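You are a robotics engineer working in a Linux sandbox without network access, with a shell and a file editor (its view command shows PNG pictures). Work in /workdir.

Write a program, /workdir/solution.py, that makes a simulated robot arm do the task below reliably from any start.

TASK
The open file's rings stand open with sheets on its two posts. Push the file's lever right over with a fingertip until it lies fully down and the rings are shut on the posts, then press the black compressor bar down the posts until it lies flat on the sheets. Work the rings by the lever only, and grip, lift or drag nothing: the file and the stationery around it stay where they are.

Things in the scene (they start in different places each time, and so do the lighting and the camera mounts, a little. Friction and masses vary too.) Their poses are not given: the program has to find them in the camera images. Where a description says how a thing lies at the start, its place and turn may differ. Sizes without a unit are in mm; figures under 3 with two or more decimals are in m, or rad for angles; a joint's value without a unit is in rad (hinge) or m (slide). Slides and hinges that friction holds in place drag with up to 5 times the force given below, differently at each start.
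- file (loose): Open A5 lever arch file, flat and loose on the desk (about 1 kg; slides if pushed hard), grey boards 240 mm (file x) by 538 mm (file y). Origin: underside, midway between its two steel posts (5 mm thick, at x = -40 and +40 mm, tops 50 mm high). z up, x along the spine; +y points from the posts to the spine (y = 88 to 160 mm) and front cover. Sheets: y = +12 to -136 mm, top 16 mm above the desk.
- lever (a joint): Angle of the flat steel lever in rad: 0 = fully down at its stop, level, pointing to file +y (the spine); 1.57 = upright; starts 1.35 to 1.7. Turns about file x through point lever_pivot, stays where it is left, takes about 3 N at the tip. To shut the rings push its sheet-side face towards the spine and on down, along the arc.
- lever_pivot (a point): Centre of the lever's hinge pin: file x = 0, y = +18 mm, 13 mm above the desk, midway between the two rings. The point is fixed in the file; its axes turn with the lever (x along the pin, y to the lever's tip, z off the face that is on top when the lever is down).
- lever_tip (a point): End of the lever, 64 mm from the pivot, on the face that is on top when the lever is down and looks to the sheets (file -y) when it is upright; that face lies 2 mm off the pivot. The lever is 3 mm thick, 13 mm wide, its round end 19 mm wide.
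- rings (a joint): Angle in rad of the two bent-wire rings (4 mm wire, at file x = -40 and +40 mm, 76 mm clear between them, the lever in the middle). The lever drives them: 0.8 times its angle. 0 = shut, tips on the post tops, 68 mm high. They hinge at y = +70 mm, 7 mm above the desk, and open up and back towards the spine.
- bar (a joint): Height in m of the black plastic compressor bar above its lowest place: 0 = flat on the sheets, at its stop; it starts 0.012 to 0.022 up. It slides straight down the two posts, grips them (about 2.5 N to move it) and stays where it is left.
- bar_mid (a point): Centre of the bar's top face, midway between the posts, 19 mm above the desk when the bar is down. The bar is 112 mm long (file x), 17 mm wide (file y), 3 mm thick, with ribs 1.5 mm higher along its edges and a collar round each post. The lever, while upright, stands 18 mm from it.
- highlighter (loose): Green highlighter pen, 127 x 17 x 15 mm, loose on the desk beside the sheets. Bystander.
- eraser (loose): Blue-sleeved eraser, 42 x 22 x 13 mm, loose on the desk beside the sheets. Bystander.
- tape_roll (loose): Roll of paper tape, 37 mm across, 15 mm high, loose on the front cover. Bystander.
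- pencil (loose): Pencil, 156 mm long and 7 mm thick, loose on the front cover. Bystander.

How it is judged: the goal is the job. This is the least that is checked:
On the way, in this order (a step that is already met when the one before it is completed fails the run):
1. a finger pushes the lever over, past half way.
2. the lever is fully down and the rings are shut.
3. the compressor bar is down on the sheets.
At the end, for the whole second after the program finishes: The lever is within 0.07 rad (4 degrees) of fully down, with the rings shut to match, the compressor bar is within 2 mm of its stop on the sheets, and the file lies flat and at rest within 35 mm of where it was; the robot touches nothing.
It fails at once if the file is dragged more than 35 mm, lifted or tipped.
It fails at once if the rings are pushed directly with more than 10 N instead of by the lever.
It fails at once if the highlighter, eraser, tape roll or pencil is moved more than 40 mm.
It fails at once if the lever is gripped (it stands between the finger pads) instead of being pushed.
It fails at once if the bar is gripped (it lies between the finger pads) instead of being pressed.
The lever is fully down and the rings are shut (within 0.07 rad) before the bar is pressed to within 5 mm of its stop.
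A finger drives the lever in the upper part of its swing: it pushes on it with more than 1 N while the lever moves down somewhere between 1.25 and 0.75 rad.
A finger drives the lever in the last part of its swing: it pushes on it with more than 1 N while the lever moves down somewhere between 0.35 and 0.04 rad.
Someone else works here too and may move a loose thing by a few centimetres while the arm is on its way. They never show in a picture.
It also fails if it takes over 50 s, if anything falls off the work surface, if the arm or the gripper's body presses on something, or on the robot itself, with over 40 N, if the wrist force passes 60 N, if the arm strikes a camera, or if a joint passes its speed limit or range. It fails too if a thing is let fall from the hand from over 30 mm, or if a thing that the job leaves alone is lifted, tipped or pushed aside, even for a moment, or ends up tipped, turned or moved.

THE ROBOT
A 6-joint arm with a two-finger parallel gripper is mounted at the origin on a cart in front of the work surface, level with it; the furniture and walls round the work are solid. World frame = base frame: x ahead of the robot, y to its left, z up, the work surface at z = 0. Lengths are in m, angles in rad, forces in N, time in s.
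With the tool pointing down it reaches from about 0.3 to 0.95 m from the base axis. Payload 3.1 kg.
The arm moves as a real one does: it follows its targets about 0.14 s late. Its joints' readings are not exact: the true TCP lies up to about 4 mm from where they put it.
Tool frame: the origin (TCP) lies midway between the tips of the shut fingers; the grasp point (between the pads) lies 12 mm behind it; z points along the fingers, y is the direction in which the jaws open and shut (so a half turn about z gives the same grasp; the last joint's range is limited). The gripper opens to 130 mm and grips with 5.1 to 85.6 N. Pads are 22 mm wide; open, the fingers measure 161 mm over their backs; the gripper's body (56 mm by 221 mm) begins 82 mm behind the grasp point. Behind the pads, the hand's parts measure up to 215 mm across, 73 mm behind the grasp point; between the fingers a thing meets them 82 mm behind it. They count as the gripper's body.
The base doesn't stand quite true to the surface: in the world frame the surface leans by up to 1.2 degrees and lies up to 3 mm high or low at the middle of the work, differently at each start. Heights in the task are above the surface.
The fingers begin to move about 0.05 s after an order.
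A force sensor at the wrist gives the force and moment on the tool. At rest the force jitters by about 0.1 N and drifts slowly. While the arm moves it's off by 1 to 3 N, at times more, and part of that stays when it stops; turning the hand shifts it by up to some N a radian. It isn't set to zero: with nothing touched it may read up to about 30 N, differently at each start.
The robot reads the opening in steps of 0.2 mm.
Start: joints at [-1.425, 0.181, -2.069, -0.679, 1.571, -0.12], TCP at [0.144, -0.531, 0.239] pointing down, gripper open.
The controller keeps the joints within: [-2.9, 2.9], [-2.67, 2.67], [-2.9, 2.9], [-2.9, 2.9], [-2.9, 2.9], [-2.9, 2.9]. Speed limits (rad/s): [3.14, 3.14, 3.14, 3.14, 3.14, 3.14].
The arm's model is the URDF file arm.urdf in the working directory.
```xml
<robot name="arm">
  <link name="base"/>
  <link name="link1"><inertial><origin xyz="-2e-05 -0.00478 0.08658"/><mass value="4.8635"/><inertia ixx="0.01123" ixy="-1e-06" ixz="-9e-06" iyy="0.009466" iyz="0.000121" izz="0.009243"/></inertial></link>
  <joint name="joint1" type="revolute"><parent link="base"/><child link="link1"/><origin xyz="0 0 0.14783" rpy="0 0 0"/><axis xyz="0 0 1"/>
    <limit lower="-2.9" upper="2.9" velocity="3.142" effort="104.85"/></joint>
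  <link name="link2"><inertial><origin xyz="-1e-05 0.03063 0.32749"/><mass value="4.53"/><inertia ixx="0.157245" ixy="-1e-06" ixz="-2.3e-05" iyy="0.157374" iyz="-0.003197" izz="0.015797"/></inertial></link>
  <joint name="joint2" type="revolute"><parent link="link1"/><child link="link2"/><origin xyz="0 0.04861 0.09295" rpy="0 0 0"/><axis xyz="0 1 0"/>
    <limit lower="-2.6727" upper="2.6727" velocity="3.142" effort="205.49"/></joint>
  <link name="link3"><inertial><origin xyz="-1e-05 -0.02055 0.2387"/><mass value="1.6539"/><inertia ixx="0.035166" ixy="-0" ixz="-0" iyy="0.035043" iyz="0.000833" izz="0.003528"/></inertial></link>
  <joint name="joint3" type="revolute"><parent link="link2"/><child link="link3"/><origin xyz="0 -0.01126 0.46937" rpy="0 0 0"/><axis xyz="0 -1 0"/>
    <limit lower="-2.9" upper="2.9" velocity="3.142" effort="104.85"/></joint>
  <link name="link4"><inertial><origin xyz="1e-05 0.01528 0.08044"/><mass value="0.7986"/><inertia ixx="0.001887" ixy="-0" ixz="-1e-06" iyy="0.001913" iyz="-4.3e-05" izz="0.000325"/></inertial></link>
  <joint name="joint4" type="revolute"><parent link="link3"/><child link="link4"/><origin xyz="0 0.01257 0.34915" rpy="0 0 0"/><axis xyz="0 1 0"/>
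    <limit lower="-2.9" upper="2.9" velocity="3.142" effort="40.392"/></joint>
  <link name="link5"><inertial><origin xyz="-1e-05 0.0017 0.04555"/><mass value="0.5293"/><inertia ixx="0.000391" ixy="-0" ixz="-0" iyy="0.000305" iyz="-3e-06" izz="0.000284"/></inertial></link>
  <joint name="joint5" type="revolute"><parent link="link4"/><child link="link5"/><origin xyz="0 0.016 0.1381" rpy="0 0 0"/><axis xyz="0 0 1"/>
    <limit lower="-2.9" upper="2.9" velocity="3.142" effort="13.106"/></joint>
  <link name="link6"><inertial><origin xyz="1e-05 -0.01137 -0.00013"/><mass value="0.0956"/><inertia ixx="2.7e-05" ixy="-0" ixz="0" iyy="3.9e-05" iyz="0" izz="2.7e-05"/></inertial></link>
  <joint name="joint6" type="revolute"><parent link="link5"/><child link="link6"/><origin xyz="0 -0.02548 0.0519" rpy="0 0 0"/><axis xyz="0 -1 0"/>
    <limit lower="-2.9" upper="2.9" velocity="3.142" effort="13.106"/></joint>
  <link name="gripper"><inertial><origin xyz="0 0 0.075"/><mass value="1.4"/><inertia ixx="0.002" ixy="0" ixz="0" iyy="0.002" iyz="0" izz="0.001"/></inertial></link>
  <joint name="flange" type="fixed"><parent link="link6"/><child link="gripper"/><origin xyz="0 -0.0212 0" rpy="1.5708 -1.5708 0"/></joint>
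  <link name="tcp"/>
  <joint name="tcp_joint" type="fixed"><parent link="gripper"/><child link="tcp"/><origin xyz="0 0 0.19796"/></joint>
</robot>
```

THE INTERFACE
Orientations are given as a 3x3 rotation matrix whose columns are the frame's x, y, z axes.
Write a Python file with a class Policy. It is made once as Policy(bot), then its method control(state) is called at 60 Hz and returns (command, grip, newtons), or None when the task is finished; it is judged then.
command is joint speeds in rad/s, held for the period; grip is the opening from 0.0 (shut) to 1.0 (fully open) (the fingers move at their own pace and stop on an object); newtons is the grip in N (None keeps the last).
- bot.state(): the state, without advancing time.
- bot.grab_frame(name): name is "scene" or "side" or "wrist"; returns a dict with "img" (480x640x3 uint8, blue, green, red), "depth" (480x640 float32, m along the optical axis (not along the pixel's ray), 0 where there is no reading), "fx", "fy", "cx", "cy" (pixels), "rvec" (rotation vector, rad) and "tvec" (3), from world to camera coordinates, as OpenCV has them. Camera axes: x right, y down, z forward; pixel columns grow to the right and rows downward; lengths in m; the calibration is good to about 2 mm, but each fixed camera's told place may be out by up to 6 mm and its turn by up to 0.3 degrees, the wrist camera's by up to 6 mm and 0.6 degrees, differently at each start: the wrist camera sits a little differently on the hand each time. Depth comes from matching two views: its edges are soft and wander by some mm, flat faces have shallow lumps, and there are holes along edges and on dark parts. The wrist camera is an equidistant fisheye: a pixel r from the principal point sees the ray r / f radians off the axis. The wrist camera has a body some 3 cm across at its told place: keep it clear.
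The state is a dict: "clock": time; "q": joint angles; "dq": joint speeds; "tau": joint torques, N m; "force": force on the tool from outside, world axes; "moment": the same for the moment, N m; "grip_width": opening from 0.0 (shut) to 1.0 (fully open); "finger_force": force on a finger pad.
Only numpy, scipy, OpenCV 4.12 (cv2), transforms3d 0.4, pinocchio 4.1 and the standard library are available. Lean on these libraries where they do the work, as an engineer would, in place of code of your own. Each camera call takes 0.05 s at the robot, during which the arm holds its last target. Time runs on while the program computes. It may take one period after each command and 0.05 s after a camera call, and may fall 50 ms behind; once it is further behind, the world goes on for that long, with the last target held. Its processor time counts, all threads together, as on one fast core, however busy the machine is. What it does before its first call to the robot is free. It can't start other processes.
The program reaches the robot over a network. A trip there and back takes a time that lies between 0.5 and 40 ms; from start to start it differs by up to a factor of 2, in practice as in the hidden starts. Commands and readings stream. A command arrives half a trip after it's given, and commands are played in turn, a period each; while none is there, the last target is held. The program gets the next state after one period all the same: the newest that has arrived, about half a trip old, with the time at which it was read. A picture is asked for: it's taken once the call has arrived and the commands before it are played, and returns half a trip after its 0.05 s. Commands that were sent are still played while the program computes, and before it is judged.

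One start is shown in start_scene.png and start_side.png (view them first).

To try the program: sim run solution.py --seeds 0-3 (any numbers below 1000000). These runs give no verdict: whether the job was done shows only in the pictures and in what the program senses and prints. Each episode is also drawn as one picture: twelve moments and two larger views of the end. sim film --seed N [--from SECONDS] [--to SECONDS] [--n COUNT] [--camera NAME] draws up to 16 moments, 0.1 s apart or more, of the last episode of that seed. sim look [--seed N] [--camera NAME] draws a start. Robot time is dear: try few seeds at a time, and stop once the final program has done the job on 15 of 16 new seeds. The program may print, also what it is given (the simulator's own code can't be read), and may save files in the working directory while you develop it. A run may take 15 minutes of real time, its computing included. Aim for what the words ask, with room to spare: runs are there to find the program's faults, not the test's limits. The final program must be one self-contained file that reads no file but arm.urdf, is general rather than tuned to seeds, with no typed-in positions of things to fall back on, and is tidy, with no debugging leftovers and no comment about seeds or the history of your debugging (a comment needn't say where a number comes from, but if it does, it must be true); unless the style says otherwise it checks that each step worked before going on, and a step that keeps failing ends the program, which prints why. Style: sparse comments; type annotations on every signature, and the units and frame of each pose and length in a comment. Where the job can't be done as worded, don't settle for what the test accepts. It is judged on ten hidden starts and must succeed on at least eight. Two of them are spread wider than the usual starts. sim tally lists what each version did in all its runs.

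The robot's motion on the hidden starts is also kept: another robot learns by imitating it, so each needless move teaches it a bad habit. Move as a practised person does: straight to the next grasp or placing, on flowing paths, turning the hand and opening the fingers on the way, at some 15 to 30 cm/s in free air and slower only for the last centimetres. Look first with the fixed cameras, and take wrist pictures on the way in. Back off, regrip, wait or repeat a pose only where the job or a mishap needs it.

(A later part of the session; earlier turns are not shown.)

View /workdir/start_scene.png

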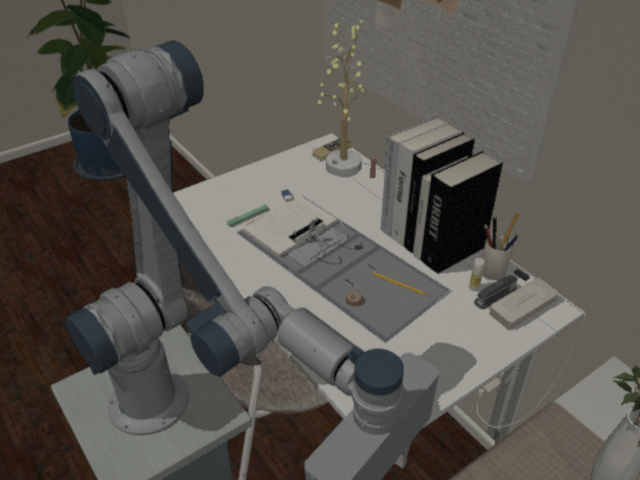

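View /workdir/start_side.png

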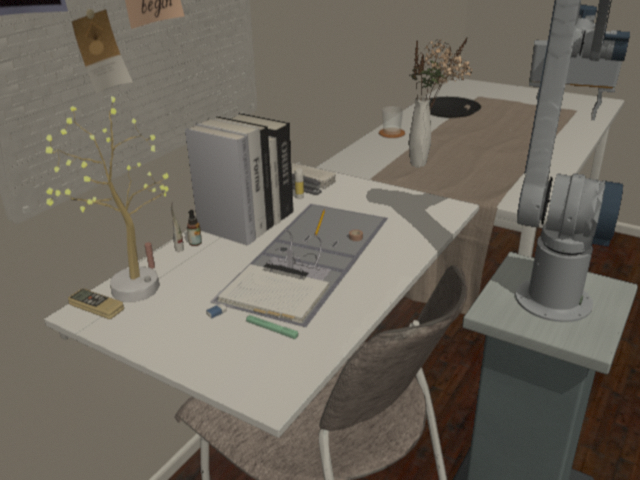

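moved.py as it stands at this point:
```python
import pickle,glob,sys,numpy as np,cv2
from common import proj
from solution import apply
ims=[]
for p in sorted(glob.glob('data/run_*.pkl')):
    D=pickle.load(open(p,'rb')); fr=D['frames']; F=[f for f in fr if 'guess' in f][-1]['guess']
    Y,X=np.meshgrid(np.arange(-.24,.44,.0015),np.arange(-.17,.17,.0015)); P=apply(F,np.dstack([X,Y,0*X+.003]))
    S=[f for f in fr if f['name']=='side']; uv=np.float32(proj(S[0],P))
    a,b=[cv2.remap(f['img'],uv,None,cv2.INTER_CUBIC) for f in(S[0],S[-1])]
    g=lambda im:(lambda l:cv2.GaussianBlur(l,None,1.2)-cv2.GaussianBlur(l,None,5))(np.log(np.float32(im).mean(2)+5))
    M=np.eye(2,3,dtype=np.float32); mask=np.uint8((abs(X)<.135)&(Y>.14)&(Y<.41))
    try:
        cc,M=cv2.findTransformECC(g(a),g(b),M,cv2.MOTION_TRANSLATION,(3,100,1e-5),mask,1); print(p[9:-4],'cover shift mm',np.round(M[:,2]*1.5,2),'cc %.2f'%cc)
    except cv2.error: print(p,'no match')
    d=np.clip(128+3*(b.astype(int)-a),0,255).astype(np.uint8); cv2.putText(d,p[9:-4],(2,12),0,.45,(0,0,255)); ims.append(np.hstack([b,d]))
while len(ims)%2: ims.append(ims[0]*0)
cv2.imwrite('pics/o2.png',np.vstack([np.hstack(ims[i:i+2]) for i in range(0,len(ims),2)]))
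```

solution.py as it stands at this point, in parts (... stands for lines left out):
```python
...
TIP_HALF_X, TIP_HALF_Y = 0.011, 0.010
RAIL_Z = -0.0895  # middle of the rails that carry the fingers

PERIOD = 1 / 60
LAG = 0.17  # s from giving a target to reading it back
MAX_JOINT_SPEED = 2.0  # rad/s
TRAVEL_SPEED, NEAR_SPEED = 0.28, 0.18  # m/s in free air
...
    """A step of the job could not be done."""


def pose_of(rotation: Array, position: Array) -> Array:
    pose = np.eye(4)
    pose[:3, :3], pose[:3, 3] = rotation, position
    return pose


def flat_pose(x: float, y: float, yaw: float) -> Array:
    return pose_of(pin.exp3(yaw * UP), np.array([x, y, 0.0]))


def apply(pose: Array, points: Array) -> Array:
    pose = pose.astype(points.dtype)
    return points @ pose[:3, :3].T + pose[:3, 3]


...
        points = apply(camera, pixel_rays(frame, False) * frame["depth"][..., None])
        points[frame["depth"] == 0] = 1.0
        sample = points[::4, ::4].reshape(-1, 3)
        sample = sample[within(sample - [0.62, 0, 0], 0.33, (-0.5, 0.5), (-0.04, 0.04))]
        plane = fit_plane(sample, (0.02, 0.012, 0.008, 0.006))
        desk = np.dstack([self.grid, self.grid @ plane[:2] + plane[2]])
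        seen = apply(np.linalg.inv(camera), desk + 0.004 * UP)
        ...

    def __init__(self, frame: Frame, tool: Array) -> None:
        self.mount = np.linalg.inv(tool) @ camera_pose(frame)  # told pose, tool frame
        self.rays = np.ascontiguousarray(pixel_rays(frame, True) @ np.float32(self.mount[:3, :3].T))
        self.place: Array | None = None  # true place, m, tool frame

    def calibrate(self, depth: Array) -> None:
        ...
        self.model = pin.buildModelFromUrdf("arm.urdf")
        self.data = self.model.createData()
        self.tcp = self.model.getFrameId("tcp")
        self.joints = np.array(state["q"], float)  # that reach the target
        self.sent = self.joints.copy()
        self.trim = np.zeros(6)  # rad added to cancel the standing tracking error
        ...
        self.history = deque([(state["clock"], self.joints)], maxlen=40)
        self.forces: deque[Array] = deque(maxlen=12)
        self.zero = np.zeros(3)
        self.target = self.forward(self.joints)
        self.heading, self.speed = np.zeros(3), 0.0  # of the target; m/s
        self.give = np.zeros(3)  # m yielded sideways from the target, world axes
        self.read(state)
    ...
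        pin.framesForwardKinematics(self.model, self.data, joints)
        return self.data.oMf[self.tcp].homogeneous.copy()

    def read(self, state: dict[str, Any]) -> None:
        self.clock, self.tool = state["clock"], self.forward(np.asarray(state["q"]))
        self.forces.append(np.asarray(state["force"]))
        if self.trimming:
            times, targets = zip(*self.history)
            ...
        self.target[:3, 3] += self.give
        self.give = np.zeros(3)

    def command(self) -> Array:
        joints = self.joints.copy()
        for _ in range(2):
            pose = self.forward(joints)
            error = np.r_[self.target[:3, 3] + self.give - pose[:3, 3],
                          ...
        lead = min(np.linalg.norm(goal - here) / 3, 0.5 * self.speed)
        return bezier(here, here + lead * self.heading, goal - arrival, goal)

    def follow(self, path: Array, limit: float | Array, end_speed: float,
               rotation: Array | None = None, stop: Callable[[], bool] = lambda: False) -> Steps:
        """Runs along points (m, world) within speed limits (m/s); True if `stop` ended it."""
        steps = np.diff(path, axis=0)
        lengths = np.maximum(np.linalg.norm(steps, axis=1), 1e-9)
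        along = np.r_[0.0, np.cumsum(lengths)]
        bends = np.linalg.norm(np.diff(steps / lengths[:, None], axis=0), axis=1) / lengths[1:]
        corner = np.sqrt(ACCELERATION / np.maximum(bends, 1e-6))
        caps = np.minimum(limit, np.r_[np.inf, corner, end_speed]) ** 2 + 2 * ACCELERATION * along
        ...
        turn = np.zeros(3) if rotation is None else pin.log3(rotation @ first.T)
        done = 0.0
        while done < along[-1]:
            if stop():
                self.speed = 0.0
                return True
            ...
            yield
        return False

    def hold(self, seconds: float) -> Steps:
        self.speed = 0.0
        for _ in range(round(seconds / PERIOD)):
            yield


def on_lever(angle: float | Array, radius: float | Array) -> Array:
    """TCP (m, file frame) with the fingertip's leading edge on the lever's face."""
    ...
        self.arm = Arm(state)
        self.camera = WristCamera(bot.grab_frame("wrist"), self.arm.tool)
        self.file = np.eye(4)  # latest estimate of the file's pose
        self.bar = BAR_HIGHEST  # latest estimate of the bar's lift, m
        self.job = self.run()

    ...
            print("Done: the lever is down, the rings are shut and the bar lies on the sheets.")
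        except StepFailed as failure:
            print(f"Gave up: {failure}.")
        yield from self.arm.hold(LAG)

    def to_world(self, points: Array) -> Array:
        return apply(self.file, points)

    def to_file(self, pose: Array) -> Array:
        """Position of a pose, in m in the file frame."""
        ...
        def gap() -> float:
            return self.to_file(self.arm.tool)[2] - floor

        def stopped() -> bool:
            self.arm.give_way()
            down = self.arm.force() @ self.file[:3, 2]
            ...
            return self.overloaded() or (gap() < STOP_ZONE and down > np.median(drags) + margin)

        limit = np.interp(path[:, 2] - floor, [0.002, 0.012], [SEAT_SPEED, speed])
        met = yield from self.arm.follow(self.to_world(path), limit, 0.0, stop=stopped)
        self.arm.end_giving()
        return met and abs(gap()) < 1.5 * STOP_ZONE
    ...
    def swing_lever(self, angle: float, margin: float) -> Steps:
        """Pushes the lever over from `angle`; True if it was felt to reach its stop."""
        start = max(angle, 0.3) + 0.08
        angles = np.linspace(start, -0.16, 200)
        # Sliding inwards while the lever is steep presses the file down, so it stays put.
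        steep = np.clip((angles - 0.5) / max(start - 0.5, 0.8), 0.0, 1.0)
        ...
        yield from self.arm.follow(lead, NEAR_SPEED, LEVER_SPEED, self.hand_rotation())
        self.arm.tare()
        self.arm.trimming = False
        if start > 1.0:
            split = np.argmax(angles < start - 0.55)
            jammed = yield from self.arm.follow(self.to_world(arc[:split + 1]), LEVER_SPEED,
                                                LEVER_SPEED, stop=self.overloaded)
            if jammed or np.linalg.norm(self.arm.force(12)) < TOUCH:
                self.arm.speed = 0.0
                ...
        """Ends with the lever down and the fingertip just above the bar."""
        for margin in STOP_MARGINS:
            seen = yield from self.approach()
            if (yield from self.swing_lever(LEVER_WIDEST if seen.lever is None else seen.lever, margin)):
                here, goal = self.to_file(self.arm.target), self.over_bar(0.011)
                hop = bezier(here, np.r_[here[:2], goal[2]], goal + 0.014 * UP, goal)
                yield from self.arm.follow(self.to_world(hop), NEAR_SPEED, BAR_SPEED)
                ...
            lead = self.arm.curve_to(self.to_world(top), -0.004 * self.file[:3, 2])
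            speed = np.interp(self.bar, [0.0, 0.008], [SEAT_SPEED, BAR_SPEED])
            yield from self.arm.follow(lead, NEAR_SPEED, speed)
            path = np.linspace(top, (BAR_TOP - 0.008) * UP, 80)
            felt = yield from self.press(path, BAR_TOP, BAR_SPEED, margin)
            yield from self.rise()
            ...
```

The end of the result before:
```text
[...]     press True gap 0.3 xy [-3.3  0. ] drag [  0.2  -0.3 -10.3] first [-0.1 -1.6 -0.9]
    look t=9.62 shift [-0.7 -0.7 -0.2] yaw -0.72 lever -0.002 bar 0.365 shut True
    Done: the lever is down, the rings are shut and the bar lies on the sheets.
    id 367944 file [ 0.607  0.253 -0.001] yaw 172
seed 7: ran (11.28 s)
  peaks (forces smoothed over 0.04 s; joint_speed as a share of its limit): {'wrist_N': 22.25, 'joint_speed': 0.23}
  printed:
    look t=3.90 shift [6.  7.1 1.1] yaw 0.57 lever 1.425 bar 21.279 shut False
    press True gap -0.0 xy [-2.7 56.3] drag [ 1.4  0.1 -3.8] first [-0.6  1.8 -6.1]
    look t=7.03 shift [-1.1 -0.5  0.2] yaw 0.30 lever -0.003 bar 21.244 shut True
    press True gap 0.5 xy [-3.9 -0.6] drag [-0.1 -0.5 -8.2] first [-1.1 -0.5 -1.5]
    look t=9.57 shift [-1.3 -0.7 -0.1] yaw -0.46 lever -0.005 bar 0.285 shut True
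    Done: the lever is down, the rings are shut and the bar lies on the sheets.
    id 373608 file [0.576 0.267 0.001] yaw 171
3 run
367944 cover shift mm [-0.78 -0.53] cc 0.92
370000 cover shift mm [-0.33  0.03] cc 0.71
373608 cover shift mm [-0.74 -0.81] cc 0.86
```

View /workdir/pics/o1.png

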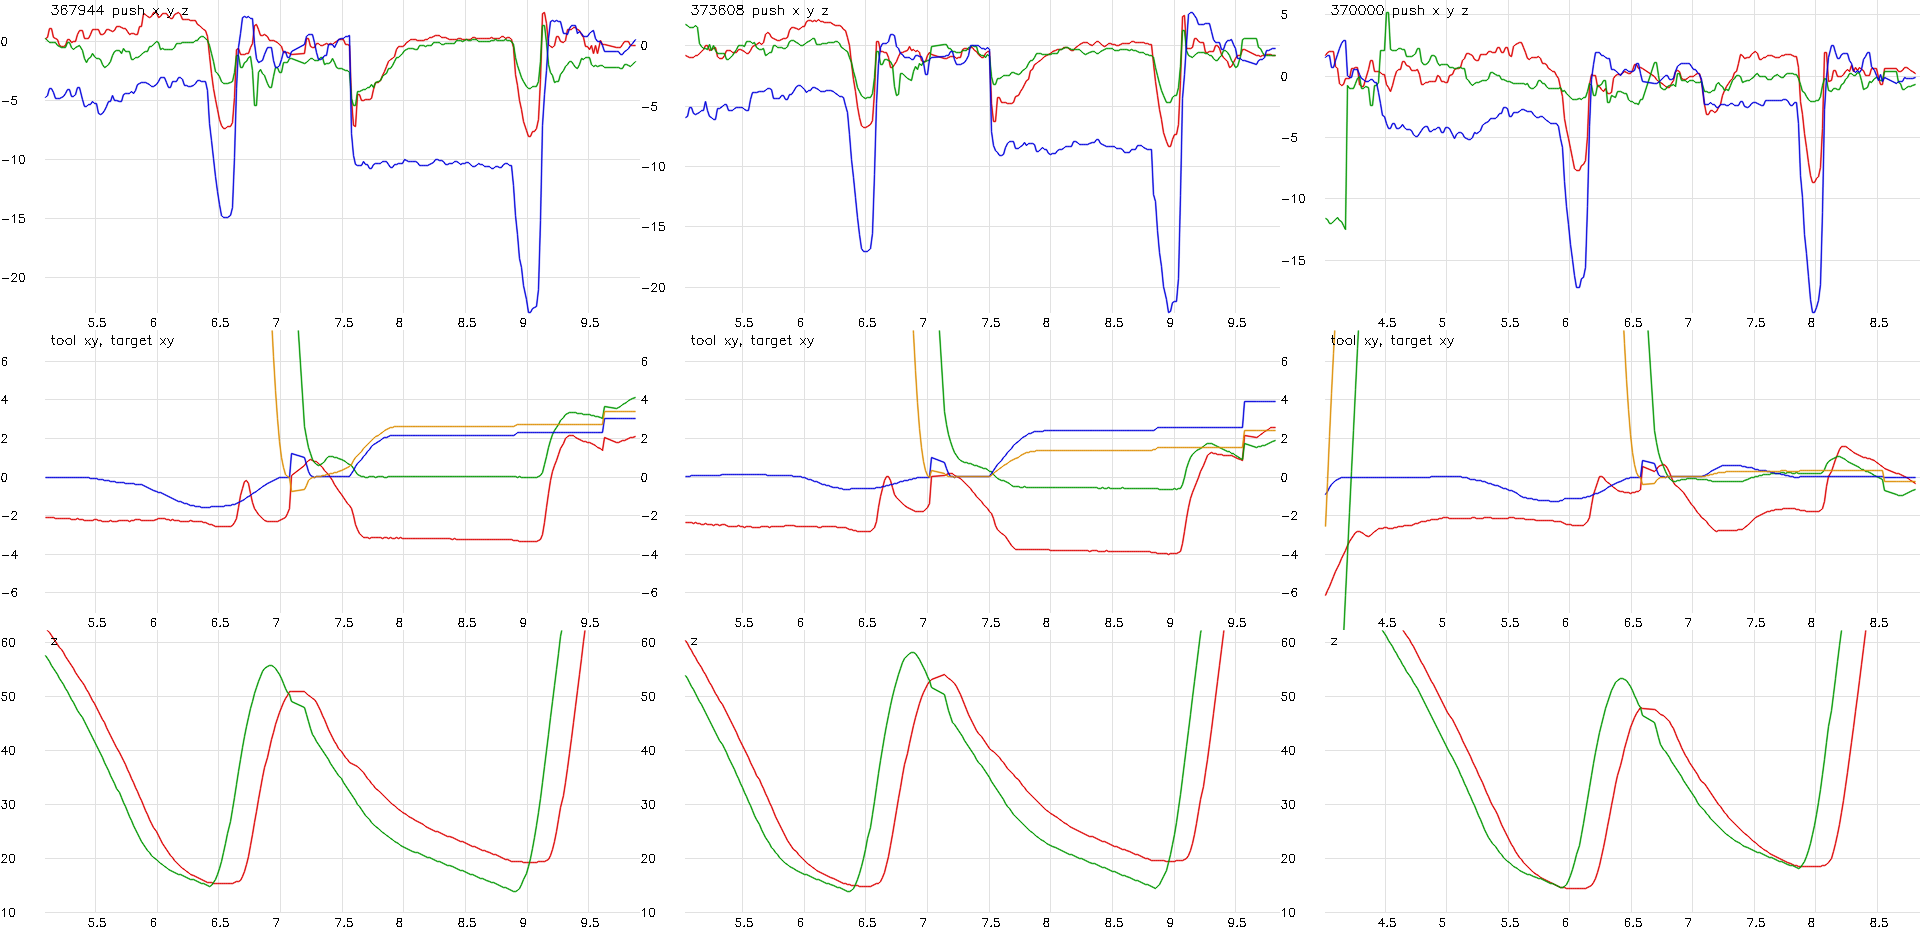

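```bash
cd /workdir; python3 - <<'E'
s=open('solution.py').read()
def rep(a,b):
    global s
    assert s.count(a)==1,a
    s=s.replace(a,b)
rep("BAR_TOP - 0.008","BAR_TOP - 0.012")
rep("np.linspace(start, -0.16, 200)","np.linspace(start, -0.22, 200)")
rep('''
    def hold(self, seconds: float) -> Steps:
        self.speed = 0.0
        for _ in range(round(seconds / PERIOD)):
            yield
''','')
rep("        yield from self.arm.hold(LAG)\n","")
rep('''    def follow(self, path: Array, limit: float | Array, end_speed: float,
               rotation: Array | None = None, stop: Callable[[], bool] = lambda: False) -> Steps:
        """Runs along points (m, world) within speed limits (m/s); True if `stop` ended it."""
''','''    def follow(self, path: Array, limit: float | Array, end_speed: float,
               rotation: Array | None = None, watch: Callable[[], bool] | None = None) -> Steps:
        """Runs along points (m, world) within speed limits (m/s), turning to `rotation`.

        `watch` is called each period and ends the move by returning True, as this then does.
        """
''')
rep("if stop():","if watch is not None and watch():")
rep("stop=stopped","watch=feel"); rep("def stopped()","def feel()"); rep("stop=self.overloaded","watch=self.overloaded")
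rep('''        self.rays = np.ascontiguousarray(pixel_rays(frame, True) @ np.float32(self.mount[:3, :3].T))
''','''        self.rays = pixel_rays(frame, True) @ np.float32(self.mount[:3, :3].T)  # tool axes
''')
rep('''            if (yield from self.swing_lever(LEVER_WIDEST if seen.lever is None else seen.lever, margin)):
''','''            angle = LEVER_WIDEST if seen.lever is None else seen.lever
            if (yield from self.swing_lever(angle, margin)):
''')
rep('''        sample = sample[within(sample - [0.62, 0, 0], 0.33, (-0.5, 0.5), (-0.04, 0.04))]
''','''        reach = np.linalg.norm(sample[:, :2], axis=1)
        ahead = (sample[:, 0] > REACH[0]) & (reach < REACH[1])
        sample = sample[ahead & (np.abs(sample[:, 2]) < 0.04)]
''')
rep('''PERIOD = 1 / 60
''','''REACH = (0.3, 0.95)  # m from the base axis
PERIOD = 1 / 60
''')
rep('''def pose_of(rotation: Array, position: Array) -> Array:
''','''def pose_of(rotation: Array, position: Array) -> Array:
''')
rep('''def flat_pose(x: float, y: float, yaw: float) -> Array:
''','''def flat_pose(x: float, y: float, yaw: float) -> Array:
    """A shift (m) in the xy plane of any frame, and a turn (rad) about its z axis."""
''')
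rep('''def apply(pose: Array, points: Array) -> Array:
''','''def apply(pose: Array, points: Array) -> Array:
    """Takes points (m) from a pose's own frame to the frame that the pose is given in."""
''')
rep('''    def to_world(self, points: Array) -> Array:
''','''    def to_world(self, points: Array) -> Array:
        """Points in m, from the file frame to the world frame."""
''')
rep("self.joints = np.array(state[\"q\"], float)  # that reach the target","self.joints = np.array(state[\"q\"], float)  # rad, for the present target")
rep("        self.target = self.forward(self.joints)\n","        self.target = self.forward(self.joints)  # pose of the TCP\n")
rep("    def command(self) -> Array:\n",'    def command(self) -> Array:\n        """Joint speeds (rad/s) that bring the TCP\'s target to its new pose in one period."""\n')
rep("    def read(self, state: dict[str, Any]) -> None:\n",'    def read(self, state: dict[str, Any]) -> None:\n        """Takes in a state; `tool` is the TCP\'s pose by the joint readings."""\n')
rep("        if start > 1.0:\n","        if start > 1.0:  # make sure of the lever before going on into the mechanism\n")
rep('''        self.bar = BAR_HIGHEST''','''        self.bar = BAR_HIGHEST''')
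open('solution.py','w').write(s)
E
awk 'length>100{print FILENAME": "FNR": "length}' solution.py; cat solution.py
cat > fault.py <<'E'

_Q=Policy
class Policy(_Q):
    nlook=0; nfind=0; npress=0
    def find_file(s):
        super().find_file(); s.nfind+=1
        if s.nfind==1: s.file=s.file@flat_pose(0.03,0.03,0.12); print('FAULT coarse')
    def look(s):
        r=super().look(); s.nlook+=1
        if s.nlook==2: s.file=s.file@flat_pose(0.024,0,0); print('FAULT lateral')
        return r
    def press(s,path,floor,speed,margin):
        s.npress+=1
        if s.npress in (1,3):
            print('FAULT short press'); path=path[path[:,2]>floor+.004]
            yield from super().press(path,floor,speed,margin); return True
        return (yield from super().press(path,floor,speed,margin))
E
cat solution.py hooks.py fault.py > devf.py; rm data/run_*; sim run devf.py --seeds 9-10; python3 moved.py
```

```text
solution.py: 228: 101
solution.py: 234: 103
"""Shut a lever arch file by its lever, then press its compressor bar down.

Lengths are in m, angles in rad, forces in N, times in s. A pose is a 4x4 matrix in
the world frame unless its comment says otherwise. The file frame has its origin on
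the desk between the posts, x along the spine, y towards the spine and z up.
"""
from collections import deque
from collections.abc import Callable, Generator
from dataclasses import dataclass
from typing import Any

import cv2
import numpy as np
import pinocchio as pin
from scipy import fft
from scipy.interpolate import BPoly
from scipy.optimize import least_squares

Array = np.ndarray
Frame = dict[str, Any]
Steps = Generator[None, None, Any]  # yields once per control period

# The file, in m in the file frame.
BOARD_HALF_WIDTH, BOARD_Y = 0.120, (-0.145, 0.393)
SHEET_HALF_WIDTH, SHEET_Y, SHEET_TOP = 0.105, (-0.136, 0.012), 0.016
PIVOT = np.array([0.0, 0.018, 0.013])
LEVER_FACE = 0.002  # from the pivot to the pushed face
LEVER_WIDEST = 1.7  # rad
BAR_TOP, BAR_RIB, BAR_HIGHEST = 0.019, 0.0015, 0.022  # top when down, rib, most lift

# The shut hand, in m in the tool frame.
TIP_HALF_X, TIP_HALF_Y = 0.011, 0.010
RAIL_Z = -0.0895  # middle of the rails that carry the fingers

REACH = (0.3, 0.95)  # m from the base axis
PERIOD = 1 / 60
LAG = 0.17  # s from giving a target to reading it back
MAX_JOINT_SPEED = 2.0  # rad/s
TRAVEL_SPEED, NEAR_SPEED = 0.28, 0.18  # m/s in free air
LEVER_SPEED, BAR_SPEED, SEAT_SPEED = 0.055, 0.035, 0.009  # m/s in contact
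ACCELERATION = 0.8  # m/s^2
INNER_REACH = 0.40  # m from the base axis that the way to the file bends round

LOOK_POINT = np.array([0.0, -0.022, 0.125])  # TCP for the close look, m, file frame
CLEAR_HEIGHT = 0.105  # TCP above the lever and the rings, m, file frame
OUTER_RADIUS, INNER_RADIUS = 0.059, 0.048  # fingertip's place along the lever, m
STOP_ZONE = 0.004  # m above a stop's expected height in which it may be felt
STOP_MARGINS = (5.0, 16.0, 16.0)  # N above the drag that mean a stop, for each try
TOUCH, OVERLOAD = 2.0, 30.0  # N
GIVE_RATE, GIVE_FROM, GIVE_LIMIT = 0.002, 1.0, 0.006  # m/s per N; N; m
LEVER_DOWN, BAR_DOWN = 0.045, 0.0015  # rad and m left over that count as down
TRIES = len(STOP_MARGINS)

UP = np.array([0.0, 0.0, 1.0])


class StepFailed(Exception):
    """A step of the job could not be done."""


def pose_of(rotation: Array, position: Array) -> Array:
    pose = np.eye(4)
    pose[:3, :3], pose[:3, 3] = rotation, position
    return pose


def flat_pose(x: float, y: float, yaw: float) -> Array:
    """A shift (m) in the xy plane of any frame, and a turn (rad) about its z axis."""
    return pose_of(pin.exp3(yaw * UP), np.array([x, y, 0.0]))


def apply(pose: Array, points: Array) -> Array:
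    """Takes points (m) from a pose's own frame to the frame that the pose is given in."""
    pose = pose.astype(points.dtype)
    return points @ pose[:3, :3].T + pose[:3, 3]


def unit(vector: Array) -> Array:
    return vector / max(np.linalg.norm(vector), 1e-9)


def bezier(*controls: Array) -> Array:
    return BPoly(np.array(controls)[:, None], [0, 1])(np.linspace(0, 1, 120))


def camera_pose(frame: Frame) -> Array:
    rotation = cv2.Rodrigues(np.asarray(frame["rvec"], float))[0]
    return np.linalg.inv(pose_of(rotation, frame["tvec"]))


def pixel_rays(frame: Frame, fisheye: bool) -> Array:
    """Each pixel's ray in the camera frame, scaled to a depth of 1."""
    v, u = np.indices(frame["depth"].shape, dtype=np.float32)
    x, y = (u - frame["cx"]) / frame["fx"], (v - frame["cy"]) / frame["fy"]
    if fisheye:
        angle = np.maximum(np.hypot(x, y), 1e-6)
        x, y = x * np.tan(angle) / angle, y * np.tan(angle) / angle
    return np.dstack([x, y, np.ones_like(x)]).astype(np.float32)


def fit_plane(points: Array, bands: tuple[float, ...]) -> Array:
    """(a, b, c) of z = a x + b y + c, fitted to the points in narrowing bands (m)."""
    terms = np.c_[points[:, :2], np.ones(len(points))]
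    plane = np.array([0.0, 0.0, np.median(points[:, 2])])
    for band in bands:
        near = np.abs(terms @ plane - points[:, 2]) < band
        plane = np.linalg.lstsq(terms[near], points[near, 2], rcond=None)[0]
    return plane


def within(points: Array, half_x: float, y: tuple[float, float],
           z: tuple[float, float]) -> Array:
    """Mask of the points in a box centred on x = 0 (m, in the points' own frame)."""
    return ((np.abs(points[..., 0]) < half_x)
            & (points[..., 1] > y[0]) & (points[..., 1] < y[1])
            & (points[..., 2] > z[0]) & (points[..., 2] < z[1]))


class FileFinder:
    """Finds the file roughly, by matching its plan to the fixed cameras' top views."""

    CELL, SHAPE, CORNER = 0.008, (128, 192), (0.1, -0.768)  # m; cells; m, world frame
    MIN_SCORE = 1.6  # a perfect match scores 4

    def __init__(self) -> None:
        self.grid = np.moveaxis(np.indices(self.SHAPE), 0, -1) * self.CELL + self.CORNER
        self.yaws = np.radians(np.arange(0, 360, 3))
        self.spectra = np.conj(fft.rfft2(np.float32([self.plan(a) for a in self.yaws])))

    def plan(self, yaw: float) -> Array:
        """Weights for brightness and height round a file at cell (0, 0), wrapped."""
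        offsets = [fft.fftfreq(n) * n * self.CELL for n in self.SHAPE]
        cells = np.dstack(np.meshgrid(*offsets, [0.0], indexing="ij"))
        cells = apply(flat_pose(0.0, 0.0, -yaw), cells)

        def patch(half_x: float, y: tuple[float, float], grow: float = 0.0) -> Array:
            return within(cells, half_x + grow, (y[0] - grow, y[1] + grow), (-1, 1))

        def share(mask: Array) -> Array:
            return mask / mask.sum()

        sheets = patch(SHEET_HALF_WIDTH, SHEET_Y)
        grey = patch(BOARD_HALF_WIDTH, (PIVOT[1], BOARD_Y[1]))
        desk = patch(BOARD_HALF_WIDTH, BOARD_Y, 0.03) & ~grey & (cells[..., 1] > PIVOT[1])
        low = patch(SHEET_HALF_WIDTH, SHEET_Y, 0.03) & ~sheets
        return np.array([share(desk) + 0.5 * share(sheets) - 1.5 * share(grey),
                         0.5 * (share(sheets) - share(low))])

    def top_view(self, frame: Frame) -> Array:
        """Brightness and height on the grid, each from -1 to 1, and 0 where hidden."""
        camera = camera_pose(frame)
        points = apply(camera, pixel_rays(frame, False) * frame["depth"][..., None])
        points[frame["depth"] == 0] = 1.0
        sample = points[::4, ::4].reshape(-1, 3)
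        reach = np.linalg.norm(sample[:, :2], axis=1)
        ahead = (sample[:, 0] > REACH[0]) & (reach < REACH[1])
        sample = sample[ahead & (np.abs(sample[:, 2]) < 0.04)]
        plane = fit_plane(sample, (0.02, 0.012, 0.008, 0.006))
        desk = np.dstack([self.grid, self.grid @ plane[:2] + plane[2]])
        seen = apply(np.linalg.inv(camera), desk + 0.004 * UP)
        pixels = np.float32(seen[..., :2] / seen[..., 2:] * (frame["fx"], frame["fy"])
                            + (frame["cx"], frame["cy"]))
        grey = cv2.remap(frame["img"], pixels, None, cv2.INTER_LINEAR).mean(axis=2)
        hits = cv2.remap(points, pixels, None, cv2.INTER_NEAREST, borderValue=(1, 1, 1))
        height = hits[..., 2] - hits[..., :2] @ plane[:2] - plane[2]
        visible = (height > -0.02) & (height < 0.035)
        brightness = grey / np.percentile(grey[visible], 70)
        layers = np.array([(brightness - 0.87) / 0.12, height / (SHEET_TOP / 2) - 1])
        return np.float32(np.clip(layers, -1, 1) * visible)

    def find(self, frames: list[Frame]) -> Array | None:
        """The file's pose, to about 15 mm, or None."""
        view = fft.rfft2(np.mean([self.top_view(f) for f in frames], axis=0))
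        scores = fft.irfft2((self.spectra * view).sum(axis=1))
        turn, row, column = np.unravel_index(scores.argmax(), scores.shape)
        if scores[turn, row, column] < self.MIN_SCORE:
            return None
        return flat_pose(*self.grid[row, column], self.yaws[turn])


@dataclass
class Sighting:
    """What one wrist picture shows; None for a part that can't be made out."""

    pose: Array  # of the file
    lever: float | None  # rad above its stop
    bar: float | None  # m above its stop
    rings_shut: bool


class WristCamera:
    """Measures the file in the wrist camera's depth, relative to the shut fingers."""

    def __init__(self, frame: Frame, tool: Array) -> None:
        self.mount = np.linalg.inv(tool) @ camera_pose(frame)  # told pose, tool frame
        self.rays = pixel_rays(frame, True) @ np.float32(self.mount[:3, :3].T)  # tool axes
        self.place: Array | None = None  # true place, m, tool frame

    def calibrate(self, depth: Array) -> None:
        """Shifts the camera so that it sees the fingers and their rails where they are."""
        points = self.rays[depth > 0] * depth[depth > 0, None] + np.float32(self.mount[:3, 3])
        points = points[within(points, 0.027, (-0.034, 0.034), (RAIL_Z - 0.0125, 0.0))]
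        rails = points[(np.abs(points[:, 1]) > 0.022) & (points[:, 2] < RAIL_Z + 0.0125)]
        if len(rails) < 100:
            return
        dz = np.median(rails[:, 2]) - RAIL_Z
        tips = points[within(points - [TIP_HALF_X, 0, dz], 0.012, (-0.025, 0.025), (-0.026, -0.01))]
        if len(tips) < 100:
            return
        dx, dy = np.median(tips[:, 0]) - TIP_HALF_X, np.percentile(tips[:, 1], [10, 90]).mean()
        self.place = self.mount[:3, 3] - [dx, dy, dz]

    def measure(self, frame: Frame, guess: Array) -> Sighting | None:
        """Sights the file, given a pose that may be out by a few centimetres."""
        if self.place is None:
            self.calibrate(frame["depth"])
        if self.place is None:
            return None
        tool = camera_pose(frame) @ np.linalg.inv(self.mount)
        cloud = self.rays * frame["depth"][..., None] + np.float32(self.place)
        holes = frame["depth"] == 0
        fingers = within(cloud, 0.02, (-0.03, 0.03), (RAIL_Z, 0.004))
        hand = np.uint8((fingers | (cloud[..., 2] < RAIL_Z + 0.03)) & ~holes)
        cloud[holes | (cv2.dilate(hand, np.ones((11, 11))) > 0)] = np.nan
        pose = guess
        for stride in (4, 2):
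            local = np.linalg.inv(pose) @ tool
            step = self.fit_sheets(apply(local, cloud[::stride, ::stride]), apply(local, self.place))
            if step is None:
                return None
            pose = pose @ step
        points = apply(np.linalg.inv(pose) @ tool, cloud.reshape(-1, 3))
        points = points[within(points, 0.05, (-0.01, 0.13), (0.009, 0.1))]
        return Sighting(pose, self.lever_angle(points), self.bar_lift(points), self.rings_shut(points))

    @staticmethod
    def fit_sheets(cloud: Array, eye: Array) -> Array | None:
        """Pose of the file in the frame of an image of points and their camera, `eye`."""
        core = within(cloud, 0.08, (SHEET_Y[0] + 0.025, SHEET_Y[1] - 0.035), (0.0, 0.034))
        if core.sum() < 150:
            return None
        a, b, c = fit_plane(cloud[core], (0.005, 0.003, 0.0015))
        level = pose_of(pin.exp3(np.array([b, -a, 0.0])), (c - SHEET_TOP) * UP)
        cloud, eye = apply(np.linalg.inv(level), cloud), apply(np.linalg.inv(level), eye)
        rise = cloud[..., 2] - SHEET_TOP
        top = (rise > -0.007) & (rise < 0.004)
        labels = cv2.connectedComponents(np.uint8(top), connectivity=4)[1]
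        sheets = labels == np.bincount(labels[core & top], minlength=1).argmax()
        edge = cloud[top & sheets & (cv2.dilate(np.uint8(rise <= -0.007), None) > 0)]
        if len(edge) < 40:
            return None
        edge = eye + (edge - eye) * ((SHEET_TOP - eye[2]) / (edge[:, 2:] - eye[2]))

        def outside(shift: Array) -> Array:
            x, y, _ = ((edge - [*shift[:2], 0.0]) @ pin.exp3(shift[2] * UP)).T
            return np.maximum.reduce([np.abs(x) - SHEET_HALF_WIDTH, SHEET_Y[0] - y, y - SHEET_Y[1]])

        shift = np.zeros(3)
        for loss, scale in (("soft_l1", 0.01), ("cauchy", 0.002)):
            shift = least_squares(outside, shift, loss=loss, f_scale=scale, ftol=1e-3).x
        if np.mean(np.abs(outside(shift)) < 0.005) < 0.6:
            return None
        return level @ flat_pose(*shift)

    @staticmethod
    def lever_angle(points: Array) -> float | None:
        """From points in the file frame; the outer part of the lever is used."""
        _, y, z = (points[np.abs(points[:, 0]) < 0.005] - PIVOT).T
        radius, angle = np.hypot(y, z), np.arctan2(z, y)
        outer = (radius > 0.053) & (radius < 0.066) & (angle < 1.9)
        if outer.sum() < 8:
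            return None
        return float(np.median(angle[outer] - LEVER_FACE / radius[outer]))

    @staticmethod
    def bar_lift(points: Array) -> float | None:
        """From points in the file frame; the bar's face between the collars is used."""
        face = points[within(points, 0.03, (-0.004, 0.004), (SHEET_TOP, 0.048))]
        return float(np.median(face[:, 2]) - BAR_TOP) if len(face) >= 25 else None

    @staticmethod
    def rings_shut(points: Array) -> bool:
        """From points in the file frame: a ring's arch stands right next to its post."""
        wires = points[np.abs(np.abs(points[:, 0]) - 0.04) < 0.005]
        return bool(within(wires, 0.05, (-0.004, 0.02), (0.053, 0.072)).sum() >= 15)


class Arm:
    """Keeps a TCP target, moves it along paths and turns it into joint speeds."""

    def __init__(self, state: dict[str, Any]) -> None:
        self.model = pin.buildModelFromUrdf("arm.urdf")
        self.data = self.model.createData()
        self.tcp = self.model.getFrameId("tcp")
        self.joints = np.array(state["q"], float)  # rad, for the present target
        self.sent = self.joints.copy()
        self.trim = np.zeros(6)  # rad added to cancel the standing tracking error
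        self.trimming = True
        self.history = deque([(state["clock"], self.joints)], maxlen=40)
        self.forces: deque[Array] = deque(maxlen=12)
        self.zero = np.zeros(3)
        self.target = self.forward(self.joints)  # pose of the TCP
        self.heading, self.speed = np.zeros(3), 0.0  # of the target; m/s
        self.give = np.zeros(3)  # m yielded sideways from the target, world axes
        self.read(state)

    def forward(self, joints: Array) -> Array:
        pin.framesForwardKinematics(self.model, self.data, joints)
        return self.data.oMf[self.tcp].homogeneous.copy()

    def read(self, state: dict[str, Any]) -> None:
        """Takes in a state; `tool` is the TCP's pose by the joint readings."""
        self.clock, self.tool = state["clock"], self.forward(np.asarray(state["q"]))
        self.forces.append(np.asarray(state["force"]))
        if self.trimming:
            times, targets = zip(*self.history)
            due = np.array([np.interp(self.clock - LAG, times, q) for q in np.transpose(targets)])
            gain = 2.5 / (1 + (np.asarray(state["dq"]) / 0.2) ** 2)  # 1/s; fast joints tell little
            self.trim += gain * PERIOD * np.clip(due - state["q"], -0.005, 0.005)
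< truncated lines 322-326 >
...mples: int = 3) -> Array:
        """Median force on the tool since the last tare, in world axes."""
        return np.median(list(self.forces)[-samples:], axis=0) - self.zero

    def give_way(self) -> None:
        """Yields to level force, so that pressing down doesn't shove the file along."""
        side = self.force() * [1, 1, 0]
        self.give += GIVE_RATE * PERIOD * max(np.linalg.norm(side) - GIVE_FROM, 0.0) * unit(side)
        self.give = np.clip(self.give, -GIVE_LIMIT, GIVE_LIMIT)

    def end_giving(self) -> None:
        self.target[:3, 3] += self.give
        self.give = np.zeros(3)

    def command(self) -> Array:
        """Joint speeds (rad/s) that bring the TCP's target to its new pose in one period."""
        joints = self.joints.copy()
        for _ in range(2):
            pose = self.forward(joints)
            error = np.r_[self.target[:3, 3] + self.give - pose[:3, 3],
                          pin.log3(self.target[:3, :3] @ pose[:3, :3].T)]
            jacobian = pin.computeFrameJacobian(self.model, self.data, joints, self.tcp,
                                                pin.LOCAL_WORLD_ALIGNED)
            joints += np.linalg.solve(jacobian.T @ jacobian + 1e-5 * np.eye(6), jacobian.T @ error)
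        self.joints = np.clip(joints, self.model.lowerPositionLimit + 0.05,
                              self.model.upperPositionLimit - 0.05)
        self.history.append((self.clock, self.joints))
        speeds = (self.joints + self.trim - self.sent) / PERIOD
        speeds /= max(1.0, np.abs(speeds).max() / MAX_JOINT_SPEED)
        self.sent += speeds * PERIOD
        return speeds

    def curve_to(self, goal: Array, arrival: Array) -> Array:
        """Path that carries on the present motion and ends along `arrival` (m, world)."""
        here = self.target[:3, 3]
        lead = min(np.linalg.norm(goal - here) / 3, 0.5 * self.speed)
        return bezier(here, here + lead * self.heading, goal - arrival, goal)

    def follow(self, path: Array, limit: float | Array, end_speed: float,
               rotation: Array | None = None, watch: Callable[[], bool] | None = None) -> Steps:
        """Runs along points (m, world) within speed limits (m/s), turning to `rotation`.

        `watch` is called each period and ends the move by returning True, as this then does.
        """
        steps = np.diff(path, axis=0)
        lengths = np.maximum(np.linalg.norm(steps, axis=1), 1e-9)
        along = np.r_[0.0, np.cumsum(lengths)]
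        bends = np.linalg.norm(np.diff(steps / lengths[:, None], axis=0), axis=1) / lengths[1:]
        corner = np.sqrt(ACCELERATION / np.maximum(bends, 1e-6))
        caps = np.minimum(limit, np.r_[np.inf, corner, end_speed]) ** 2 + 2 * ACCELERATION * along
        caps = np.minimum.accumulate(caps[::-1])[::-1] - 2 * ACCELERATION * along
        first = self.target[:3, :3].copy()
        turn = np.zeros(3) if rotation is None else pin.log3(rotation @ first.T)
        done = 0.0
        while done < along[-1]:
            if watch is not None and watch():
                self.speed = 0.0
                return True
            cap = np.sqrt(max(np.interp(done, along, caps), 0.005 ** 2))
            self.speed = min(cap, self.speed + ACCELERATION * PERIOD)
            done += self.speed * PERIOD
            part = min(done / along[-1], 1.0)
            position = np.array([np.interp(done, along, axis) for axis in path.T])
            self.heading = unit(position - self.target[:3, 3])
            self.target = pose_of(pin.exp3(turn * part ** 2 * (3 - 2 * part)) @ first, position)
            yield
        return False


def on_lever(angle: float | Array, radius: float | Array) -> Array:
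    """TCP (m, file frame) with the fingertip's leading edge on the lever's face."""
    y = radius * np.cos(angle) - LEVER_FACE * np.sin(angle) - TIP_HALF_Y
    z = radius * np.sin(angle) + LEVER_FACE * np.cos(angle)
    return PIVOT + np.stack([np.zeros_like(y), y, z], axis=-1)


class Policy:
    def __init__(self, bot: Any) -> None:
        self.finder = FileFinder()
        self.bot = bot
        state = bot.state()
        self.arm = Arm(state)
        self.camera = WristCamera(bot.grab_frame("wrist"), self.arm.tool)
        self.file = np.eye(4)  # latest estimate of the file's pose
        self.bar = BAR_HIGHEST  # latest estimate of the bar's lift, m
        self.job = self.run()

    def control(self, state: dict[str, Any]) -> tuple[Array, float, float] | None:
        self.arm.read(state)
        try:
            next(self.job)
        except StopIteration:
            return None
        return self.arm.command(), 0.0, 40.0

    def run(self) -> Steps:
        try:
            self.find_file()
            yield from self.shut_rings()
            yield from self.lower_bar()
            print("Done: the lever is down, the rings are shut and the bar lies on the sheets.")
        except StepFailed as failure:
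            print(f"Gave up: {failure}.")

    def to_world(self, points: Array) -> Array:
        """Points in m, from the file frame to the world frame."""
        return apply(self.file, points)

    def to_file(self, pose: Array) -> Array:
        """Position of a pose, in m in the file frame."""
        return apply(np.linalg.inv(self.file), pose[:3, 3])

    def hand_rotation(self) -> Array:
        """Fingers down, one behind the other along file y, the camera away from the base."""
        side = np.sign(self.file[:3, 0] @ self.file[:3, 3])
        return self.file[:3, :3] @ np.diag([side, -side, -1.0])

    def look(self) -> Sighting | None:
        seen = self.camera.measure(self.bot.grab_frame("wrist"), self.file)
        if seen is not None:
            self.file = seen.pose
            self.bar = self.bar if seen.bar is None else seen.bar
        return seen

    def find_file(self) -> None:
        for _ in range(TRIES):
            pose = self.finder.find([self.bot.grab_frame(name) for name in ("scene", "side")])
            if pose is not None:
                self.file = pose
                return
        raise StepFailed("the fixed cameras don't show the file")

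    def overloaded(self) -> bool:
        return bool(np.linalg.norm(self.arm.force()) > OVERLOAD)

    def approach(self) -> Steps:
        """Goes to the look point behind the lever; returns the sighting from there."""
        for _ in range(TRIES + 1):
            here, goal = self.arm.target[:3, 3], self.to_world(LOOK_POINT)
            above = goal + min(0.11, np.linalg.norm(goal - here) / 4) * UP
            lead = (2 * here + above) / 3
            lead[:2] *= max(1.0, INNER_REACH / np.linalg.norm(lead[:2]))
            yield from self.arm.follow(bezier(here, lead, above, goal), TRAVEL_SPEED, 0.08,
                                       self.hand_rotation())
            seen = self.look()
            if seen is None:
                self.find_file()
            elif np.linalg.norm(self.to_world(LOOK_POINT) - goal) < 0.025:
                return seen
            self.arm.speed = 0.0
        raise StepFailed("the wrist camera can't fix the file's place")

    def press(self, path: Array, floor: float, speed: float, margin: float) -> Steps:
        """Pushes along a path (m, file frame); True if it meets a stop at height `floor`."""
        drags = [0.0]

        def gap() -> float:
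            return self.to_file(self.arm.tool)[2] - floor

        def feel() -> bool:
            self.arm.give_way()
            down = self.arm.force() @ self.file[:3, 2]
            if STOP_ZONE < gap() < 2.5 * STOP_ZONE:
                drags.append(down)
            return self.overloaded() or (gap() < STOP_ZONE and down > np.median(drags) + margin)

        limit = np.interp(path[:, 2] - floor, [0.002, 0.012], [SEAT_SPEED, speed])
        met = yield from self.arm.follow(self.to_world(path), limit, 0.0, watch=feel)
        self.arm.end_giving()
        return met and abs(gap()) < 1.5 * STOP_ZONE

    def rise(self) -> Steps:
        here = self.to_file(self.arm.target)
        path = np.linspace(here, [here[0], here[1], CLEAR_HEIGHT], 60)
        yield from self.arm.follow(self.to_world(path), NEAR_SPEED, 0.0)

    def swing_lever(self, angle: float, margin: float) -> Steps:
        """Pushes the lever over from `angle`; True if it was felt to reach its stop."""
        start = max(angle, 0.3) + 0.08
        angles = np.linspace(start, -0.22, 200)
        # Sliding inwards while the lever is steep presses the file down, so it stays put.
        steep = np.clip((angles - 0.5) / max(start - 0.5, 0.8), 0.0, 1.0)
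        arc = on_lever(angles, INNER_RADIUS + (OUTER_RADIUS - INNER_RADIUS) * steep ** 2)
        first, second = self.to_world(arc[:2])
        lead = self.arm.curve_to(first, 0.018 * unit(second - first))
        yield from self.arm.follow(lead, NEAR_SPEED, LEVER_SPEED, self.hand_rotation())
        self.arm.tare()
        self.arm.trimming = False
        if start > 1.0:  # make sure of the lever before going on into the mechanism
            split = np.argmax(angles < start - 0.55)
            jammed = yield from self.arm.follow(self.to_world(arc[:split + 1]), LEVER_SPEED,
                                                LEVER_SPEED, watch=self.overloaded)
            if jammed or np.linalg.norm(self.arm.force(12)) < TOUCH:
                self.arm.speed = 0.0
                return False
            arc = arc[split:]
        return (yield from self.press(arc, PIVOT[2] + LEVER_FACE, LEVER_SPEED, margin))

    def over_bar(self, gap: float) -> Array:
        """TCP `gap` above the ribs at the bar's middle (m, file frame)."""
        return (BAR_TOP + BAR_RIB + self.bar + gap) * UP

    def shut_rings(self) -> Steps:
        """Ends with the lever down and the fingertip just above the bar."""
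        for margin in STOP_MARGINS:
            seen = yield from self.approach()
            angle = LEVER_WIDEST if seen.lever is None else seen.lever
            if (yield from self.swing_lever(angle, margin)):
                here, goal = self.to_file(self.arm.target), self.over_bar(0.011)
                hop = bezier(here, np.r_[here[:2], goal[2]], goal + 0.014 * UP, goal)
                yield from self.arm.follow(self.to_world(hop), NEAR_SPEED, BAR_SPEED)
                seen = self.look()
                if seen is None or seen.lever is None:
                    print("The lever can't be seen; going by the stop that was felt.")
                    return
                if seen.lever < LEVER_DOWN and seen.rings_shut:
                    return
                self.arm.speed = 0.0
            print("The lever is not down yet.")
            yield from self.rise()
        raise StepFailed("the lever would not go down and shut the rings")

    def lower_bar(self) -> Steps:
        """Ends with the bar down and the hand clear of the file."""
        for margin in STOP_MARGINS:
            top = self.over_bar(0.003)
            lead = self.arm.curve_to(self.to_world(top), -0.004 * self.file[:3, 2])
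            speed = np.interp(self.bar, [0.0, 0.008], [SEAT_SPEED, BAR_SPEED])
            yield from self.arm.follow(lead, NEAR_SPEED, speed)
            path = np.linspace(top, (BAR_TOP - 0.012) * UP, 80)
            felt = yield from self.press(path, BAR_TOP, BAR_SPEED, margin)
            yield from self.rise()
            seen = self.look()
            if seen is not None and seen.lever is not None and seen.lever > LEVER_DOWN:
                raise StepFailed("the lever has come up again")
            if seen is not None and seen.bar is not None:
                if seen.bar < BAR_DOWN:
                    return
            elif felt:
                print("The bar can't be seen; going by the stop that was felt.")
                return
            print("The bar is not down yet.")
        raise StepFailed("the bar would not go down on the sheets")
seed 9: ran (17.36 s)
  peaks (forces smoothed over 0.04 s; joint_speed as a share of its limit): {'wrist_N': 25.38, 'joint_speed': 0.2}
  printed:
    FAULT coarse
    look t=3.04 shift [-43.5 -31.5  -1.5] yaw -10.82 lever None bar 21.449 shut False
    look t=3.64 shift [0.  0.1 0. ] yaw -0.31 lever 1.568 bar 21.440 shut False
    FAULT lateral
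    The lever is not down yet.
    look t=5.74 shift [-23.9  -0.3  -0. ] yaw 0.24 lever 1.573 bar 21.606 shut False
    FAULT short press
    press False gap 7.8 xy [ 0.3 56. ] drag [-2.7 -0.9 -3.8] first [-0.1  2.  -5.6]
    look t=8.47 shift [-0.3  0.3  0.1] yaw 0.14 lever 0.089 bar 21.437 shut True
    The lever is not down yet.
    look t=9.43 shift [ 0.2  0.1 -0.2] yaw -0.46 lever 0.086 bar 21.438 shut True
    press True gap -0.4 xy [ 0.5 56.5] drag [-0.3  0.3  0.7] first [-0.7  0.6  0.2]
    look t=11.86 shift [-0.1 -0.1  0.2] yaw 0.37 lever -0.008 bar 21.337 shut True
    FAULT short press
    press False gap 7.5 xy [0.6 0.2] drag [ 0.6  0.8 -8.1] first [-0.2  0.8 -0.7]
    look t=13.42 shift [-0.2  0.1 -0.1] yaw -0.09 lever -0.005 bar 5.975 shut True
    The bar is not down yet.
    press True gap -0.0 xy [0.8 0.9] drag [-0.4  0.1 -0.3] first [ 0.1 -1.5 -0.4]
    look t=15.80 shift [0.1 0.3 0. ] yaw -0.07 lever -0.008 bar 0.247 shut True
    Done: the lever is down, the rings are shut and the bar lies on the sheets.
    id 361655 file [ 0.523 -0.006 -0.001] yaw -1
seed 10: ran (17.3 s)
  peaks (forces smoothed over 0.04 s; joint_speed as a share of its limit): {'wrist_N': 24.3, 'joint_speed': 0.26}
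  printed:
    FAULT coarse
    look t=3.52 shift [-24.3 -27.1  -0.4] yaw -5.32 lever 1.503 bar 13.714 shut False
    look t=4.03 shift [0.5 0.7 0.2] yaw 0.05 lever 1.511 bar 13.584 shut False
    FAULT lateral
    The lever is not down yet.
    look t=6.13 shift [-24.1  -0.7  -0.2] yaw -0.22 lever 1.510 bar 13.757 shut False
    FAULT short press
    press False gap 8.8 xy [-2.8 56.6] drag [ 3.9 -0.1 -4.7] first [-1.1  0.8 -6. ]
    look t=8.78 shift [-0.7  1.1  0.5] yaw 0.47 lever 0.070 bar 13.683 shut True
    The lever is not down yet.
    look t=9.80 shift [ 0.6 -0.5 -0.2] yaw -0.15 lever 0.065 bar 13.691 shut True
    press True gap 1.2 xy [-2.  55.4] drag [-0.4  1.3 -0.3] first [-0.2  1.3  0.1]
    look t=12.18 shift [-0.8  0.5  0.2] yaw 0.17 lever -0.003 bar 13.678 shut True
    FAULT short press
    press False gap 7.5 xy [-2.9  0.3] drag [ 1.3  1.  -3.5] first [-0.   1.6 -1.9]
    look t=13.57 shift [ 0.7 -0.4 -0.1] yaw -0.35 lever -0.003 bar 4.462 shut True
    The bar is not down yet.
    press True gap 1.3 xy [-2.2  0.9] drag [-0.3  1.3 -0.6] first [0.3 1.2 0.6]
    look t=15.76 shift [-0.  -0.2 -0.1] yaw -0.13 lever -0.000 bar 0.385 shut True
    Done: the lever is down, the rings are shut and the bar lies on the sheets.
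    id 383053 file [ 0.484  0.244 -0.   ] yaw -155
seed 9 drawn, picture: /workdir/pics/film_33_9.png
seed 10 drawn, picture: /workdir/pics/film_33_10.png
2 run
361655 cover shift mm [-0.04  0.  ] cc 1.00
383053 cover shift mm [ 0.05 -0.13] cc 0.74
```

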